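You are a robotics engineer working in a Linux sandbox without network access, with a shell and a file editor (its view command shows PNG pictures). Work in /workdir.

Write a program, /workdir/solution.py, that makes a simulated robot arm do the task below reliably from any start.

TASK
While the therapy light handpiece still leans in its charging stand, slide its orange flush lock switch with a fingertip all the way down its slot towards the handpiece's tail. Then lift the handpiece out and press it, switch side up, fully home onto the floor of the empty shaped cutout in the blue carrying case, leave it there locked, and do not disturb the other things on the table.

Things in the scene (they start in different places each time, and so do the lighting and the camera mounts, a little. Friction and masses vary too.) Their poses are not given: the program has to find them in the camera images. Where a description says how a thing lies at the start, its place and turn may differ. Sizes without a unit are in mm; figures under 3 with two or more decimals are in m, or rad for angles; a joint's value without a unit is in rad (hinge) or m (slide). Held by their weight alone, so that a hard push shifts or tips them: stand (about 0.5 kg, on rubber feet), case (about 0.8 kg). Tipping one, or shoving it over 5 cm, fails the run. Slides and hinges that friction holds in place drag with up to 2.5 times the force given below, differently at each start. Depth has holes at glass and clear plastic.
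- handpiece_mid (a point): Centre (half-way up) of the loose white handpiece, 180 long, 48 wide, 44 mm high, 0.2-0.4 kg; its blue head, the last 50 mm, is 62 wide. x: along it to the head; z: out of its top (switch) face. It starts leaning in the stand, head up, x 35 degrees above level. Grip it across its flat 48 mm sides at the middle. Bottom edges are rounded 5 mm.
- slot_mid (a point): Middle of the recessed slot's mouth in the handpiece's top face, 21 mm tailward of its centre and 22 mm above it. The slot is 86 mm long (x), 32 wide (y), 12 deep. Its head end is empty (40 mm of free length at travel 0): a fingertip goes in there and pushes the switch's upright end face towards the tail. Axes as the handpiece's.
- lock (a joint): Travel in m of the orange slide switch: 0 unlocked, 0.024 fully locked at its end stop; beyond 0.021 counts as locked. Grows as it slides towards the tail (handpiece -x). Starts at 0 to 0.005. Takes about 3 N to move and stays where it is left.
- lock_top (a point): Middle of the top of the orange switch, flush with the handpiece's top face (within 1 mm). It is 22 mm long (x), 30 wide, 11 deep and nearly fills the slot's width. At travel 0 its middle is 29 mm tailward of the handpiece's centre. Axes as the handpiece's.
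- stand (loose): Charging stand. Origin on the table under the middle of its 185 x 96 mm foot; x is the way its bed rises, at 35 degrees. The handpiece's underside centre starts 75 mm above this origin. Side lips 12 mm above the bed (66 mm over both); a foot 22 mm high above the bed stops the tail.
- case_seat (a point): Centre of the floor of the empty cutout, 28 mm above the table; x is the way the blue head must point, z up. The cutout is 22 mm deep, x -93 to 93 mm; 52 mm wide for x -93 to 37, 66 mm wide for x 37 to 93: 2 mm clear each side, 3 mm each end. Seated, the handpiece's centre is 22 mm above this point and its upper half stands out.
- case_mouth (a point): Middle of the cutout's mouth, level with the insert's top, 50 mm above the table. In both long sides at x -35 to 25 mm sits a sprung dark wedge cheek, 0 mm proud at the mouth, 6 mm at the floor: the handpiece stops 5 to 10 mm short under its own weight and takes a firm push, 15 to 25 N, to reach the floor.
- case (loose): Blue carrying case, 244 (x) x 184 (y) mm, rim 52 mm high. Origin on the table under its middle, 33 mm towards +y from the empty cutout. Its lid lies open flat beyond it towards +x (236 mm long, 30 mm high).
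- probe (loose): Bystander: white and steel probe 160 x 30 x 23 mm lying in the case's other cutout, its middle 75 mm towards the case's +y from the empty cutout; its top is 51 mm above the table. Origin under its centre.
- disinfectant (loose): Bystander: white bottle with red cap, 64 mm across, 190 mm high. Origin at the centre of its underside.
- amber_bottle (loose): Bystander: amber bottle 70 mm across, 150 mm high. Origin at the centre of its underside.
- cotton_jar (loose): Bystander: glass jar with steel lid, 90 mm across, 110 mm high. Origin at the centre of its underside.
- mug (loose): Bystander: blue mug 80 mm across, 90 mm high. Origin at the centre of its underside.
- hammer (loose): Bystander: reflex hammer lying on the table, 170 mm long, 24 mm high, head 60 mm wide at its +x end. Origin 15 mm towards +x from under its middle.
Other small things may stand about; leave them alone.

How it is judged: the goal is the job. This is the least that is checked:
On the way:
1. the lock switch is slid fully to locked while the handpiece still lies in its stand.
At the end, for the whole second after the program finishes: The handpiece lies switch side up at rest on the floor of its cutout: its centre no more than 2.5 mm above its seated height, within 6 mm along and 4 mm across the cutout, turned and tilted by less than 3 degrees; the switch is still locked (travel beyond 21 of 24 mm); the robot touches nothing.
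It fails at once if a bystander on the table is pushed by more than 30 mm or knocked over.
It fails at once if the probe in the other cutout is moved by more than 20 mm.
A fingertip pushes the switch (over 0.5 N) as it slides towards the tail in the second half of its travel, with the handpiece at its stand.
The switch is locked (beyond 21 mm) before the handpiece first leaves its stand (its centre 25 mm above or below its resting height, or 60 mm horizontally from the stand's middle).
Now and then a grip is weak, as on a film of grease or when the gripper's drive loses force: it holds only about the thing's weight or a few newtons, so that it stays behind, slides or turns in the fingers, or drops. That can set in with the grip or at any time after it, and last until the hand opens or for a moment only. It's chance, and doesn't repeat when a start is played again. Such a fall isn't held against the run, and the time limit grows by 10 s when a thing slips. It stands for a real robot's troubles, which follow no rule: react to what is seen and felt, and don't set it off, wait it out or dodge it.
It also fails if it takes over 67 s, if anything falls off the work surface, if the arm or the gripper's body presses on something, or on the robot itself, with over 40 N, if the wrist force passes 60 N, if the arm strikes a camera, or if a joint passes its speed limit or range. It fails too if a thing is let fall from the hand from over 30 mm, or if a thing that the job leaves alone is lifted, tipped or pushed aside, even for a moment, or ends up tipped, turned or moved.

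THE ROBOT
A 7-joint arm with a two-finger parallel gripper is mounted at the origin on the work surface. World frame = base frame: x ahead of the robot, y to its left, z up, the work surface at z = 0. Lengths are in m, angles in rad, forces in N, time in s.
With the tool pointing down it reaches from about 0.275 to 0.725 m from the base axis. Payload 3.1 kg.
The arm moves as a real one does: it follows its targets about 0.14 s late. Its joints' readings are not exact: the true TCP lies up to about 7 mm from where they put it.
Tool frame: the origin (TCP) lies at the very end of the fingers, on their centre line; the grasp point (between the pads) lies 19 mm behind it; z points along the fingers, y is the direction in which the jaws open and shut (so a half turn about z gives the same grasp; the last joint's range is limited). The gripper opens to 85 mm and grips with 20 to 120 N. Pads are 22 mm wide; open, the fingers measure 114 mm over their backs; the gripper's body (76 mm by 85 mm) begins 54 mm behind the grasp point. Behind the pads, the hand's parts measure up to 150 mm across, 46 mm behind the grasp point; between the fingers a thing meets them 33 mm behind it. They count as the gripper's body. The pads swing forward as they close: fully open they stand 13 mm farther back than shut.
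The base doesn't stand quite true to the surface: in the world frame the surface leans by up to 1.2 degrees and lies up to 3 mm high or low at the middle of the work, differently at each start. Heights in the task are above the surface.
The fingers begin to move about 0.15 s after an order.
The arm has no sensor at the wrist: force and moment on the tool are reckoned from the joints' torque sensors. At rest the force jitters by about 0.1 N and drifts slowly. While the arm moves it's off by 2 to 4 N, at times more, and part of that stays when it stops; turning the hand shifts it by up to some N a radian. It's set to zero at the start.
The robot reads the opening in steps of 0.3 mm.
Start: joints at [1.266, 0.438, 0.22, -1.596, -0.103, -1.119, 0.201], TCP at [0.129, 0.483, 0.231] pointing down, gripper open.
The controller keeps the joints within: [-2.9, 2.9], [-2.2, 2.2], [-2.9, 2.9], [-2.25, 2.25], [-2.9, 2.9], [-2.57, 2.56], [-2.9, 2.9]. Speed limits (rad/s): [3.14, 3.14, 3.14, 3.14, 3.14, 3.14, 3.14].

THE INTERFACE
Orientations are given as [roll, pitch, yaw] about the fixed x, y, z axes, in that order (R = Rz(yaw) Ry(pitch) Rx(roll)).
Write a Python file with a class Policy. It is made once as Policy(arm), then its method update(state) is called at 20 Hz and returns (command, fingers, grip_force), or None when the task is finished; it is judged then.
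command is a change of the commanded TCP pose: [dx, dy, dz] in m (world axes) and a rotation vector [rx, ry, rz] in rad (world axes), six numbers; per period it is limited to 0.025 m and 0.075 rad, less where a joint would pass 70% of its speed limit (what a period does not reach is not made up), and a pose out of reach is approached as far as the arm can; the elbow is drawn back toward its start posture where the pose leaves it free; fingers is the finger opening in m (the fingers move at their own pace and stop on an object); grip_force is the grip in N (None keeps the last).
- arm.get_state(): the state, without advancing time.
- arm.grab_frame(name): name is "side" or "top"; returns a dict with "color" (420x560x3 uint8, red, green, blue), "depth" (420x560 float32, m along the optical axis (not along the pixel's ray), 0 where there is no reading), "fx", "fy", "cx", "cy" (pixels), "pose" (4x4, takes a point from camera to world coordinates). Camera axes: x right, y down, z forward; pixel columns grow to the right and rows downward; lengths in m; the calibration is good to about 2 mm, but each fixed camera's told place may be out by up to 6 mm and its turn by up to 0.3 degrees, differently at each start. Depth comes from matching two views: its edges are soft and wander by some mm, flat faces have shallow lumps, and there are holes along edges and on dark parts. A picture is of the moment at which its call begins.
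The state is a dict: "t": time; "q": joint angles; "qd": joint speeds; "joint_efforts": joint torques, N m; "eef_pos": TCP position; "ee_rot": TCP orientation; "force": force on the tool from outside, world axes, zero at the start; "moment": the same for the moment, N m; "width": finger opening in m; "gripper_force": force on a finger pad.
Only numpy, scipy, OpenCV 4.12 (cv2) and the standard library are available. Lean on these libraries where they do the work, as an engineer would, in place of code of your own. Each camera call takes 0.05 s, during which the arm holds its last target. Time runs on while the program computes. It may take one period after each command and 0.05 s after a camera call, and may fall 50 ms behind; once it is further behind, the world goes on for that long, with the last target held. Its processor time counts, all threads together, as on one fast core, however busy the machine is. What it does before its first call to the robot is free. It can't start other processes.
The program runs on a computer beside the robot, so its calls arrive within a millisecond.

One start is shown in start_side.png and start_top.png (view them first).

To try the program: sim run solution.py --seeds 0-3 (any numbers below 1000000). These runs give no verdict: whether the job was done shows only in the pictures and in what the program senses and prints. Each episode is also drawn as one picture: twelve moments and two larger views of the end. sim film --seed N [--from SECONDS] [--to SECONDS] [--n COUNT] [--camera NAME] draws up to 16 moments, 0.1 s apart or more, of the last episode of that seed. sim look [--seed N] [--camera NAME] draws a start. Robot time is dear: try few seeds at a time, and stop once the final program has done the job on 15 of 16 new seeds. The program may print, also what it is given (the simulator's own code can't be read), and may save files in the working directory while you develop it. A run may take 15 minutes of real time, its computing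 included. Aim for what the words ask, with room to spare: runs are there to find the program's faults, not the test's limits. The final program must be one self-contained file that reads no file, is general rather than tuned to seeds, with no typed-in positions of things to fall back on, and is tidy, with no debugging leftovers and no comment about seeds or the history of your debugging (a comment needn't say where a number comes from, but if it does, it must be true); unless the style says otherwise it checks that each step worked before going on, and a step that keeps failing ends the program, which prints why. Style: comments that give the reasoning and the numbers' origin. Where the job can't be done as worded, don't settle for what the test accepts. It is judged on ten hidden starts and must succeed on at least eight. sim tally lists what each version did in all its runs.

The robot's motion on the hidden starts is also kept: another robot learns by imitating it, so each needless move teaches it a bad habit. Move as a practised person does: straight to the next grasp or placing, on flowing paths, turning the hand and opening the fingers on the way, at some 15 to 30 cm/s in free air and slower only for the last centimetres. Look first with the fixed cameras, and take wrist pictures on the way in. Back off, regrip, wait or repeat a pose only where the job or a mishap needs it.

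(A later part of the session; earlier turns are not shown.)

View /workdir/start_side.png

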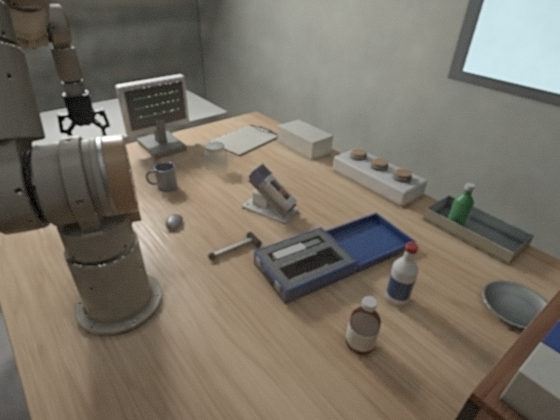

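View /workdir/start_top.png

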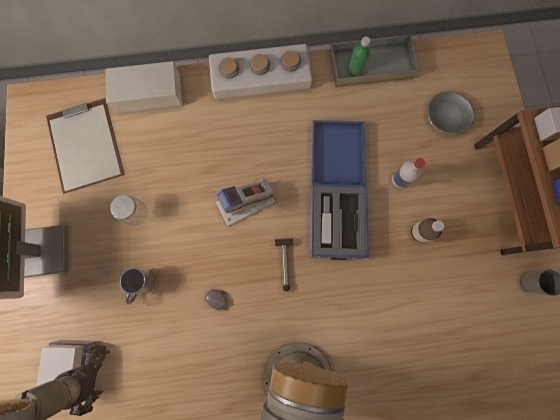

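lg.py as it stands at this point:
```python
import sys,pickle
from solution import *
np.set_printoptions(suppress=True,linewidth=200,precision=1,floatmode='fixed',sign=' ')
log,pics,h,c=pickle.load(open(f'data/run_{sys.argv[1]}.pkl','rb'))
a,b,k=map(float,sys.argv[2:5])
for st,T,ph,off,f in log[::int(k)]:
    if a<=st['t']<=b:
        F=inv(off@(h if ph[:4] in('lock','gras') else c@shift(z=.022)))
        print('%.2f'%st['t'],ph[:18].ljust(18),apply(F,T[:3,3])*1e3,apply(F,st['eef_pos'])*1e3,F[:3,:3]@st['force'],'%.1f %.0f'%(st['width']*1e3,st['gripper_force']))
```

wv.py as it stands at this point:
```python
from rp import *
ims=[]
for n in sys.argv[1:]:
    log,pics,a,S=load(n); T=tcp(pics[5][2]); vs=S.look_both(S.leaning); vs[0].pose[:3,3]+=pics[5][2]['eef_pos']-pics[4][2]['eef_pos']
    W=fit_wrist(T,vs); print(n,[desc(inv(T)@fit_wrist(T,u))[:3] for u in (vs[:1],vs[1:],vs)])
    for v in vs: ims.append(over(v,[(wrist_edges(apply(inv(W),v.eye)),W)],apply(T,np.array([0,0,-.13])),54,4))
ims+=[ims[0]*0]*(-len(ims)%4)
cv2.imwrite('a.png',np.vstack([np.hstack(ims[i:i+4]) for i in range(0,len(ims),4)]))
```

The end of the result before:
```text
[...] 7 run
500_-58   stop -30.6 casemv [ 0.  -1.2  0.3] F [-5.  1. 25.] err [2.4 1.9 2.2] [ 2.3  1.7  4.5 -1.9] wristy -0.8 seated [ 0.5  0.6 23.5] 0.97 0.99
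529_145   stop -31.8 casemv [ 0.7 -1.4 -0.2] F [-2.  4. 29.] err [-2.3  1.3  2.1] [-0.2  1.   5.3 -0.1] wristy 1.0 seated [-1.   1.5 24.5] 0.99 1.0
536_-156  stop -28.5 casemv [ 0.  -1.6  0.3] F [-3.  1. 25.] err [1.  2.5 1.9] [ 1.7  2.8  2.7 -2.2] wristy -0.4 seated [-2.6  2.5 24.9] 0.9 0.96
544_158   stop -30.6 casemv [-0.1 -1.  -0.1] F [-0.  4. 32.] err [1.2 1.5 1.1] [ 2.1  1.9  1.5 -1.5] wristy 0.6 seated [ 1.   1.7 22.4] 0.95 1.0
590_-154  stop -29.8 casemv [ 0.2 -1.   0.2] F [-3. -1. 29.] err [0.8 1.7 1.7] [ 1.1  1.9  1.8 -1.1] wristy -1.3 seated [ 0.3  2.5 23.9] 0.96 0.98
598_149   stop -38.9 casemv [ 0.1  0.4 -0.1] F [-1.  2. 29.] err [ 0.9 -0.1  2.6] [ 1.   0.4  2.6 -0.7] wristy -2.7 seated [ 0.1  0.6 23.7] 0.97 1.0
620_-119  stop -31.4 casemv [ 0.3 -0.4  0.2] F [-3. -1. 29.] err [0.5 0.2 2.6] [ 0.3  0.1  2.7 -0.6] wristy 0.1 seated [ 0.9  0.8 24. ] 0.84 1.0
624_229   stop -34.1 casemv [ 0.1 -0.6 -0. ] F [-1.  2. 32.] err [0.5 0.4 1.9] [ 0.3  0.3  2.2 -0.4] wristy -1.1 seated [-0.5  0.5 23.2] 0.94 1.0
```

```bash
cd /workdir; python3 lg.py 598_149 4.0 8 2; echo; python3 lg.py 624_229 3.9 5 1;python3 lg.py 624_229 5.8 8.8 2; echo; python3 lg.py 536_-156 13.9 15.3 1; echo;  python3 lg.py 500_-58 13.2 14.3 1; python3 wv.py 598_149 624_229 529_145 536_-156
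```

View /workdir/a.png

```text
4.05 lock/move          [  1.0   0.0  19.4] [-0.7 -0.4 23.5] [ 2.1 -0.5 -2.1] 0.0 0
4.15 lock/move          [  1.0   0.0  17.7] [  0.2   0.3  20.4] [ 1.6 -0.5 -0.8] 0.0 0
4.25 lock/move          [  1.0   0.0  16.2] [  0.6   0.8  18.0] [ 1.7 -1.4 -0.8] 0.0 0
4.35 lock               [  0.8   0.8  13.0] [  0.8   0.8  10.0] [  1.4   1.3  13.4] 0.0 7
4.45 lock/hold          [  0.8   0.8  13.0] [ 1.1  0.7  9.6] [  3.6   1.5  26.7] 0.0 14
4.55 lock/hold          [  0.8   0.8  13.0] [ 1.1  0.9  9.6] [ 6.4 -3.2 28.7] 0.0 15
4.65 lock/hold          [  0.8   0.8  13.0] [ 1.1  0.9  9.7] [ 5.1 -5.2 21.1] 0.0 11
4.75 lock/hold          [  0.8   0.8  13.0] [ 1.1  1.0  9.7] [ 4.6 -6.9 14.7] 0.0 8
4.85 lock/hold          [  0.8   0.8  13.0] [ 1.1  1.8  9.8] [ 4.4 -6.4  9.1] -0.0 5
4.95 lock/push_switch/m [-0.1  0.8 13.0] [ 1.1  3.1  9.9] [ 4.5 -4.5  3.3] -0.0 2
5.05 lock/push_switch/m [-3.2  0.7 13.2] [  0.4   4.6  10.0] [ 2.0 -1.3 -2.0] -0.0 0
5.15 lock/push_switch/m [-7.2  0.6 13.4] [-1.1  4.6 11.2] [ 2.1 -0.0 -2.9] 0.0 0
5.25 lock/push_switch/m [-11.2   0.5  13.6] [-4.6  3.6 13.0] [ 1.8 -0.5 -1.7] 0.0 0
5.35 lock/push_switch/m [-15.2   0.4  13.9] [-9.1  1.7 14.3] [ 1.3 -1.1 -1.6] 0.0 0
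5.45 lock/push_switch/m [-19.2   0.2  14.1] [-13.1   0.7  15.2] [ 2.4 -0.4 -2.3] 0.0 0
5.55 lock/push_switch/m [-23.2   0.1  14.3] [-15.3   0.0  15.8] [ 6.1 -0.4 -3.4] 0.0 2
5.65 lock/push_switch/m [-26.5   0.0  14.5] [-18.9   0.0  16.4] [ 4.5 -0.3 -4.8] 0.0 2
5.75 lock/push_switch/m [-28.3   0.0  14.5] [-22.6  -0.2  17.2] [ 5.0  1.0 -4.7] 0.0 2
5.85 lock/push_switch/m [-29.5   0.0  14.5] [-25.4  -0.8  17.9] [ 4.9  0.8 -3.7] 0.0 2
5.95 lock/push_switch/m [-30.7   0.0  14.5] [-27.7  -0.9  17.7] [ 4.3  1.7  1.4] -0.0 2
6.05 lock/push_switch/m [-31.9   0.0  14.5] [-29.4  -0.9  17.2] [ 4.9  0.1  0.2] 0.0 2
6.15 lock/push_switch/m [-33.1   0.0  14.5] [-30.8  -0.8  16.8] [ 4.1 -1.2  0.0] 0.0 2
6.25 lock/push_switch/m [-34.3   0.0  14.5] [-32.1  -0.7  16.5] [ 4.8 -2.1  0.8] 0.0 2
6.35 lock/push_switch/m [-35.5   0.0  14.5] [-33.4  -0.6  16.4] [ 3.9 -3.1  1.7] 0.0 2
6.45 lock/push_switch/m [-36.7   0.0  14.5] [-34.7  -0.5  16.3] [ 4.3 -3.1  1.3] 0.0 2
6.55 lock/push_switch/m [-37.9   0.0  14.5] [-35.9  -0.3  16.3] [ 4.1 -3.4  1.6] 0.0 2
6.65 lock/push_switch/m [-39.1   0.0  14.5] [-37.1  -0.2  16.2] [ 4.1 -4.0  1.9] 0.0 2
6.75 lock/push_switch/m [-40.3   0.0  14.5] [-38.3  -0.1  16.2] [ 4.5 -4.8  1.3] 0.0 2
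6.85 lock/push_switch/m [-41.4   0.0  14.5] [-38.8  -0.0  16.1] [ 8.5 -4.5  3.3] 0.0 3
6.95 lock/move          [-35.7  -0.1  16.6] [-38.9  -0.1  16.1] [12.0 -4.1  5.2] 0.0 5
7.05 lock/move          [-27.7  -0.0  20.3] [-38.8  -0.0  16.1] [10.6 -4.8  5.7] 0.0 4
7.15 lock/move          [-18.6  -0.0  24.4] [-38.6   0.7  16.5] [ 2.2 -6.0 -1.0] 0.0 1
7.25 lock/move          [-13.3  -0.0  26.9] [-32.9   4.0  19.6] [ 1.4 -1.4 -2.3] 0.0 0
7.35 grasp/move         [-12.6   0.0  27.2] [-20.7   0.6  24.9] [ 2.9 -0.9 -2.5] 0.0 0
7.45 grasp/move         [-8.1  0.0 29.2] [-13.5  -0.4  27.4] [ 1.5 -0.6 -2.5] 0.0 0
7.55 grasp/move         [-1.7  0.0 32.2] [-12.6   0.3  28.1] [ 0.3 -0.3 -3.1] 5.9 0
7.65 grasp/move         [  0.0   0.0  33.0] [-8.1  0.0 30.5] [-0.5 -0.1 -3.5] 20.9 0
7.75 grasp/move         [  0.0   0.0  32.8] [-1.1 -0.9 33.2] [ 1.5 -0.8 -3.9] 35.7 0
7.85 grasp/move         [  0.0   0.0  30.1] [ 0.8 -0.7 33.9] [ 1.2 -1.7 -4.6] 50.8 0
7.95 grasp/move         [  0.0   0.0  22.8] [ 0.4 -0.7 33.9] [ 1.3 -1.5 -5.0] 65.3 0

3.92 lock/move          [ 1.0 -0.0 23.3] [-1.5  0.3 29.8] [-0.8 -0.2  0.5] 0.0 0
3.97 lock/move          [ 1.0 -0.0 21.8] [-0.6  0.3 27.6] [-0.2 -0.2  1.2] 0.0 0
4.02 lock/move          [  1.0   0.0  20.5] [  0.1   0.3  25.7] [-0.6 -0.2  1.0] 0.0 0
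4.07 lock/move          [ 1.0 -0.0 19.3] [  0.7   0.3  24.0] [-1.2 -0.3  1.8] 0.0 0
4.12 lock/move          [  1.0   0.0  18.4] [  1.0   0.3  22.5] [-0.6  0.2  2.4] 0.0 0
4.17 lock/move          [ 1.0 -0.0 17.6] [  1.2   0.3  21.1] [-0.6 -0.6  2.2] 0.0 0
4.22 lock/move          [  1.0   0.0  16.9] [  1.2   0.3  19.9] [-0.6 -0.3  2.4] 0.0 0
4.27 lock/move          [ 1.0 -0.0 16.1] [  1.2   0.4  18.8] [-0.5  0.6  3.8] -0.0 1
4.32 lock/move          [ 1.0 -0.0 15.4] [  1.2   0.5  18.0] [-1.3  1.3  6.1] -0.0 2
4.37 lock               [  1.2   0.4  20.4] [  1.2   0.4  17.4] [-1.3  1.6  7.8] -0.0 2
4.42 lock/hold          [  1.2   0.4  20.4] [  1.2   0.2  16.7] [-1.7  1.4  7.6] -0.0 2
4.47 lock/hold          [  1.2   0.4  20.4] [  1.6   0.5  16.1] [-2.8  0.5  4.3] -0.0 1
4.52 lock/move          [  1.2   0.4  20.5] [  3.2   0.9  15.7] [-1.1 -0.8  1.3] -0.0 0
4.57 lock/move          [  1.2   0.4  20.9] [  4.1   1.5  15.6] [-0.2 -1.4  0.9] -0.0 0
4.62 lock/move          [  1.2   0.4  22.0] [  3.4   2.0  15.9] [-1.0 -0.8  1.1] 0.0 0
4.67 lock/move          [  1.2   0.4  24.0] [  2.7   2.0  16.9] [-0.8 -1.3  0.9] 0.0 0
4.72 lock/move          [  1.2   0.4  27.0] [  2.2   1.6  18.1] [-0.4 -2.0  0.6] 0.0 0
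4.77 lock/move          [  1.2   0.3  30.5] [  1.7   0.7  19.9] [-0.7 -1.2 -0.2] 0.0 0
4.82 lock/move          [  1.1   0.3  34.2] [ 1.4 -0.7 22.3] [-0.3 -1.7 -0.8] 0.0 0
4.87 lock/move          [  1.1   0.2  37.4] [ 1.2 -1.2 25.4] [-0.1 -1.5  0.4] 0.0 0
4.92 lock/move          [  1.1   0.1  39.7] [ 0.9 -1.0 29.0] [-0.3 -0.5 -0.3] 0.0 0
4.97 lock/move          [  1.0   0.1  41.1] [ 0.7 -1.2 32.8] [-1.4 -0.9 -0.3] 0.0 0
5.87 lock/move          [ 1.0 -0.0 19.8] [-1.4 -1.9 28.3] [-3.0 -2.9  2.1] 0.0 0
5.97 lock/move          [ 1.0 -0.0 18.0] [-1.5 -0.2 23.6] [-1.9 -2.5  2.3] 0.0 0
6.07 lock/move          [ 1.0 -0.0 16.5] [-0.7  1.6 19.9] [-1.2 -1.7  1.8] 0.0 0
6.17 lock/move          [ 1.0 -0.0 15.1] [-0.1  2.6 17.6] [-1.6 -0.0  2.0] 0.0 0
6.27 lock/move          [ 1.0 -0.0 14.5] [  0.9   1.6  16.1] [-1.1  0.3  2.2] 0.0 0
6.37 lock/push_switch/m [ 0.8 -0.0 14.5] [  1.6   0.5  15.0] [-1.3  0.3  2.3] 0.0 0
6.47 lock/push_switch/m [-1.2 -0.0 14.5] [  1.9   0.1  14.3] [-1.3 -0.1  2.2] 0.0 0
6.57 lock/push_switch/m [-5.0  0.0 14.5] [  2.8   0.3  13.8] [-1.2  0.6  2.3] 0.0 0
6.67 lock/push_switch/m [-9.0 -0.0 14.5] [ 3.8 -0.2 13.4] [ 0.0  1.1  1.4] 0.0 0
6.77 lock/push_switch/m [-13.0  -0.0  14.5] [-1.4 -0.7 13.7] [-1.9  0.7  0.2] 0.0 0
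6.87 lock/push_switch/m [-17.0  -0.0  14.5] [-7.9 -0.7 14.1] [-1.6  0.8 -1.2] 0.0 0
6.97 lock/push_switch/m [-21.0  -0.0  14.5] [-12.6  -1.1  14.4] [-0.5  0.0 -0.9] 0.0 0
7.07 lock/push_switch/m [-24.9  -0.0  14.5] [-15.2  -1.2  14.4] [ 4.1  0.3  0.8] 0.0 2
7.17 lock/push_switch/m [-27.5   0.0  14.5] [-19.4  -1.2  14.4] [ 3.7  0.4  0.9] 0.0 2
7.27 lock/push_switch/m [-28.8   0.0  14.5] [-23.8  -1.2  14.5] [ 3.8 -0.2 -0.3] 0.0 2
7.37 lock/push_switch/m [-30.0   0.0  14.5] [-26.5  -1.1  14.5] [ 3.2 -1.4  0.1] 0.0 2
7.47 lock/push_switch/m [-31.2   0.0  14.5] [-27.7  -1.1  14.5] [ 3.2 -1.6  1.4] 0.0 2
7.57 lock/push_switch/m [-32.4   0.0  14.5] [-28.8  -1.0  14.5] [ 3.0 -2.0  1.7] 0.0 2
7.67 lock/push_switch/m [-33.6  -0.0  14.5] [-30.1  -1.0  14.5] [ 3.1 -2.6  1.5] 0.0 2
7.77 lock/push_switch/m [-34.8  -0.0  14.5] [-31.4  -0.9  14.5] [ 2.4 -3.0  2.2] 0.0 2
7.87 lock/push_switch/m [-36.0  -0.0  14.5] [-32.7  -0.9  14.5] [ 2.2 -3.5  1.1] 0.0 2
7.97 lock/push_switch/m [-37.2  -0.0  14.5] [-33.9  -0.9  14.5] [ 2.5 -3.2  1.9] 0.0 2
8.07 lock/push_switch/m [-38.4   0.0  14.5] [-34.0  -0.9  14.5] [ 6.6 -2.6  4.4] -0.0 4
8.17 lock/move          [-31.0  -0.9  15.1] [-34.1  -1.0  14.4] [10.0 -2.7  6.1] -0.0 6
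8.27 lock/move          [-23.7  -0.5  19.9] [-34.0  -0.9  14.3] [ 6.7 -3.8  6.9] -0.0 4
8.37 lock/move          [-15.8  -0.1  25.1] [-33.9  -1.0  14.5] [ 0.3 -5.2  2.7] 0.0 2
8.47 lock/move          [-13.0   0.0  27.0] [-28.4   3.1  17.3] [-2.5  0.4 -0.4] 0.0 0
8.57 grasp/move         [-11.1  -0.0  27.9] [-17.6   0.2  23.5] [-1.9  0.6  0.1] 0.0 0
8.67 grasp/move         [-4.5 -0.0 30.9] [-12.3  -1.0  26.5] [-2.0  0.8 -0.1] 0.0 0
8.77 grasp/move         [-0.3 -0.0 32.8] [-10.1  -0.2  27.9] [-3.3  1.3 -0.5] 13.2 0

13.90 insert/press       [-10.7  -2.9  12.2] [-11.1  -3.2  13.1] [-1.3  3.7  1.8] 46.5 73
13.95 insert/press       [-10.7  -2.9  11.5] [-11.0  -3.3  12.5] [-2.3  3.9  4.4] 46.5 73
14.00 insert/press       [-10.7  -2.9  10.9] [-10.9  -3.4  11.8] [-1.8  3.4  7.3] 46.5 73
14.05 insert/press       [-10.7  -2.9  10.4] [-10.8  -3.5  11.1] [-1.8  3.8  8.1] 46.5 73
14.10 insert/press       [-10.7  -2.9   9.9] [-10.7  -3.5  10.5] [-1.6  3.8  9.2] 46.5 73
14.15 insert/press       [-10.7  -2.9   9.4] [-10.6  -3.5  10.0] [-1.8  4.1 10.5] 46.5 74
14.20 insert/press       [-10.7  -2.9   9.0] [-10.5  -3.5   9.5] [-2.3  4.2 11.1] 46.5 74
14.25 insert/press       [-10.7  -2.9   8.6] [-10.4  -3.5   9.1] [-2.2  4.4 11.8] 46.5 74
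14.30 insert/press       [-10.7  -2.9   8.2] [-10.4  -3.5   8.7] [-2.4  4.5 12.9] 46.5 74
14.35 insert/press       [-10.7  -2.9   7.9] [-10.3  -3.5   8.3] [-2.1  4.4 13.6] 46.5 74
14.40 insert/press       [-10.7  -2.9   7.5] [-10.3  -3.5   8.0] [-2.0  4.4 13.7] 46.5 74
14.45 insert/press       [-10.7  -2.9   7.2] [-10.2  -3.5   7.7] [-2.2  4.4 14.9] 46.5 74
14.50 insert/press       [-10.7  -2.9   6.9] [-10.1  -3.5   7.4] [-2.4  4.8 15.0] 46.5 74
14.55 insert/press       [-10.7  -2.9   6.7] [-10.1  -3.5   7.1] [-2.8  4.6 15.5] 46.5 74
14.60 insert/press       [-10.7  -2.9   6.4] [-10.1  -3.5   6.8] [-2.9  4.5 16.2] 46.5 74
14.65 insert/press       [-10.7  -2.9   6.2] [-10.0  -3.5   6.6] [-2.7  4.2 17.2] 46.5 74
14.70 insert/press       [-10.7  -2.9   6.0] [-10.0  -3.5   6.3] [-2.7  4.0 18.0] 46.5 74
14.75 insert/press       [-10.7  -2.9   5.8] [-9.9 -3.4  6.1] [-2.7  3.8 18.2] 46.5 75
14.80 insert/press       [-10.7  -2.9   5.6] [-9.9 -3.4  5.9] [-3.0  3.9 18.2] 46.5 75
14.85 insert/press       [-10.7  -2.9   5.4] [-9.9 -3.4  5.8] [-2.7  3.8 18.7] 46.5 75
14.90 insert/press       [-10.7  -2.9   5.3] [-9.8 -3.4  5.6] [-3.0  3.7 19.4] 46.5 75
14.95 insert/press       [-10.8  -2.8   5.1] [-9.8 -3.4  5.4] [-3.2  4.0 20.0] 46.5 75
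15.00 insert/press       [-10.8  -2.8   4.9] [-9.8 -3.4  5.2] [-3.0  3.6 20.1] 46.5 75
15.05 insert/press       [-10.8  -2.8   4.7] [-9.8 -3.4  5.0] [-3.2  3.5 21.4] 46.5 75
15.10 insert/press       [-10.8  -2.8   4.6] [-9.7 -3.4  4.9] [-3.3  2.8 20.2] 46.5 75
15.15 finish/let_go      [-9.7 -3.5  5.7] [-9.7 -3.5  4.7] [-3.2  3.3 22.7] 46.5 75
15.20 finish/let_go/move [-9.7 -3.4  5.9] [-9.7 -3.4  4.6] [-3.6  3.8 22.0] 46.5 75
15.25 finish/let_go/move [-9.7 -3.4  6.8] [-9.6 -3.5  4.3] [-2.9  4.0 20.6] 46.5 75
15.30 finish/let_go/move [-9.7 -3.4  8.9] [-9.6 -3.6  4.2] [-3.8  4.7 21.5] 46.5 75

13.20 insert/press       [-3.3 -0.9  7.8] [-3.0 -1.6  8.3] [-3.9 -2.6  5.6] 46.2 78
13.25 insert/press       [-3.3 -0.9  7.2] [-2.8 -1.6  7.6] [-4.3 -3.0  5.9] 46.2 78
13.30 insert/press       [-3.3 -0.9  6.6] [-2.7 -1.6  7.0] [-4.3 -2.9  7.2] 46.2 78
13.35 insert/press       [-3.3 -0.9  6.1] [-2.6 -1.6  6.4] [-4.9 -2.4  8.1] 46.2 79
13.40 insert/press       [-3.3 -0.9  5.6] [-2.6 -1.6  5.9] [-5.4 -2.3  8.9] 46.2 79
13.45 insert/press       [-3.3 -0.9  5.1] [-2.5 -1.6  5.4] [-4.9 -2.0  9.6] 46.2 79
13.50 insert/press       [-3.3 -0.9  4.6] [-2.4 -1.6  4.9] [-4.9 -2.3 10.3] 46.2 79
13.55 insert/press       [-3.3 -0.9  4.2] [-2.3 -1.6  4.5] [-5.1 -1.9 11.2] 46.2 79
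13.60 insert/press       [-3.3 -0.9  3.8] [-2.3 -1.6  4.1] [-5.4 -1.8 11.7] 46.2 79
13.65 insert/press       [-3.4 -0.9  3.4] [-2.2 -1.6  3.7] [-5.2 -1.4 12.0] 46.2 79
13.70 insert/press       [-3.4 -0.9  3.0] [-2.1 -1.6  3.3] [-5.1 -1.4 12.7] 46.2 79
13.75 insert/press       [-3.4 -0.9  2.6] [-2.1 -1.6  3.0] [-5.3 -2.2 13.1] 46.2 79
13.80 insert/press       [-3.4 -0.9  2.3] [-2.0 -1.6  2.6] [-5.5 -1.8 13.9] 46.2 79
13.85 insert/press       [-3.4 -0.9  2.0] [-2.0 -1.7  2.3] [-5.3 -2.0 14.4] 46.2 79
13.90 insert/press       [-3.5 -0.9  1.7] [-1.9 -1.7  2.0] [-5.5 -1.8 14.6] 46.2 79
13.95 insert/press       [-3.5 -0.9  1.4] [-1.9 -1.7  1.7] [-5.6 -1.8 15.7] 46.2 79
14.00 insert/press       [-3.6 -1.0  1.2] [-1.8 -1.7  1.5] [-5.4 -1.7 16.1] 46.2 80
14.05 insert/press       [-3.6 -1.0  0.9] [-1.8 -1.7  1.2] [-5.4 -1.7 16.3] 46.2 80
14.10 insert/press       [-3.7 -1.0  0.7] [-1.8 -1.7  1.0] [-6.0 -1.6 17.9] 46.2 80
14.15 insert/press       [-3.8 -1.0  0.5] [-1.9 -1.7  0.8] [-6.6 -1.5 19.7] 46.5 80
14.20 insert/press       [-4.0 -0.9  0.4] [-1.9 -1.7  0.6] [-7.0 -1.3 20.9] 46.5 80
14.25 finish/let_go      [-1.9 -1.7  1.4] [-1.9 -1.7  0.4] [-7.5 -1.0 23.1] 46.5 80
14.30 finish/let_go/move [-1.9 -1.7  1.6] [-1.9 -1.7  0.3] [-7.7 -0.9 24.6] 46.5 81
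598_149 [array([ 1.1, -2.2,  0.4]), array([-4.4,  3.6, -4.1]), array([-4.4,  3.1, -3.2])]
624_229 [array([ 1. , -1.2, -0. ]), array([-1.3, -0.3, -6.2]), array([-1.3, -0.3, -6.2])]
529_145 [array([ 1.5,  2.6, -1.1]), array([ 1. ,  1.8, -0.9]), array([ 1.2,  2.2, -0.9])]
536_-156 [array([ 0.3, -1. ,  1.6]), array([ 2.5, -1.9, -0. ]), array([ 2.2, -1.7,  0.2])]
```

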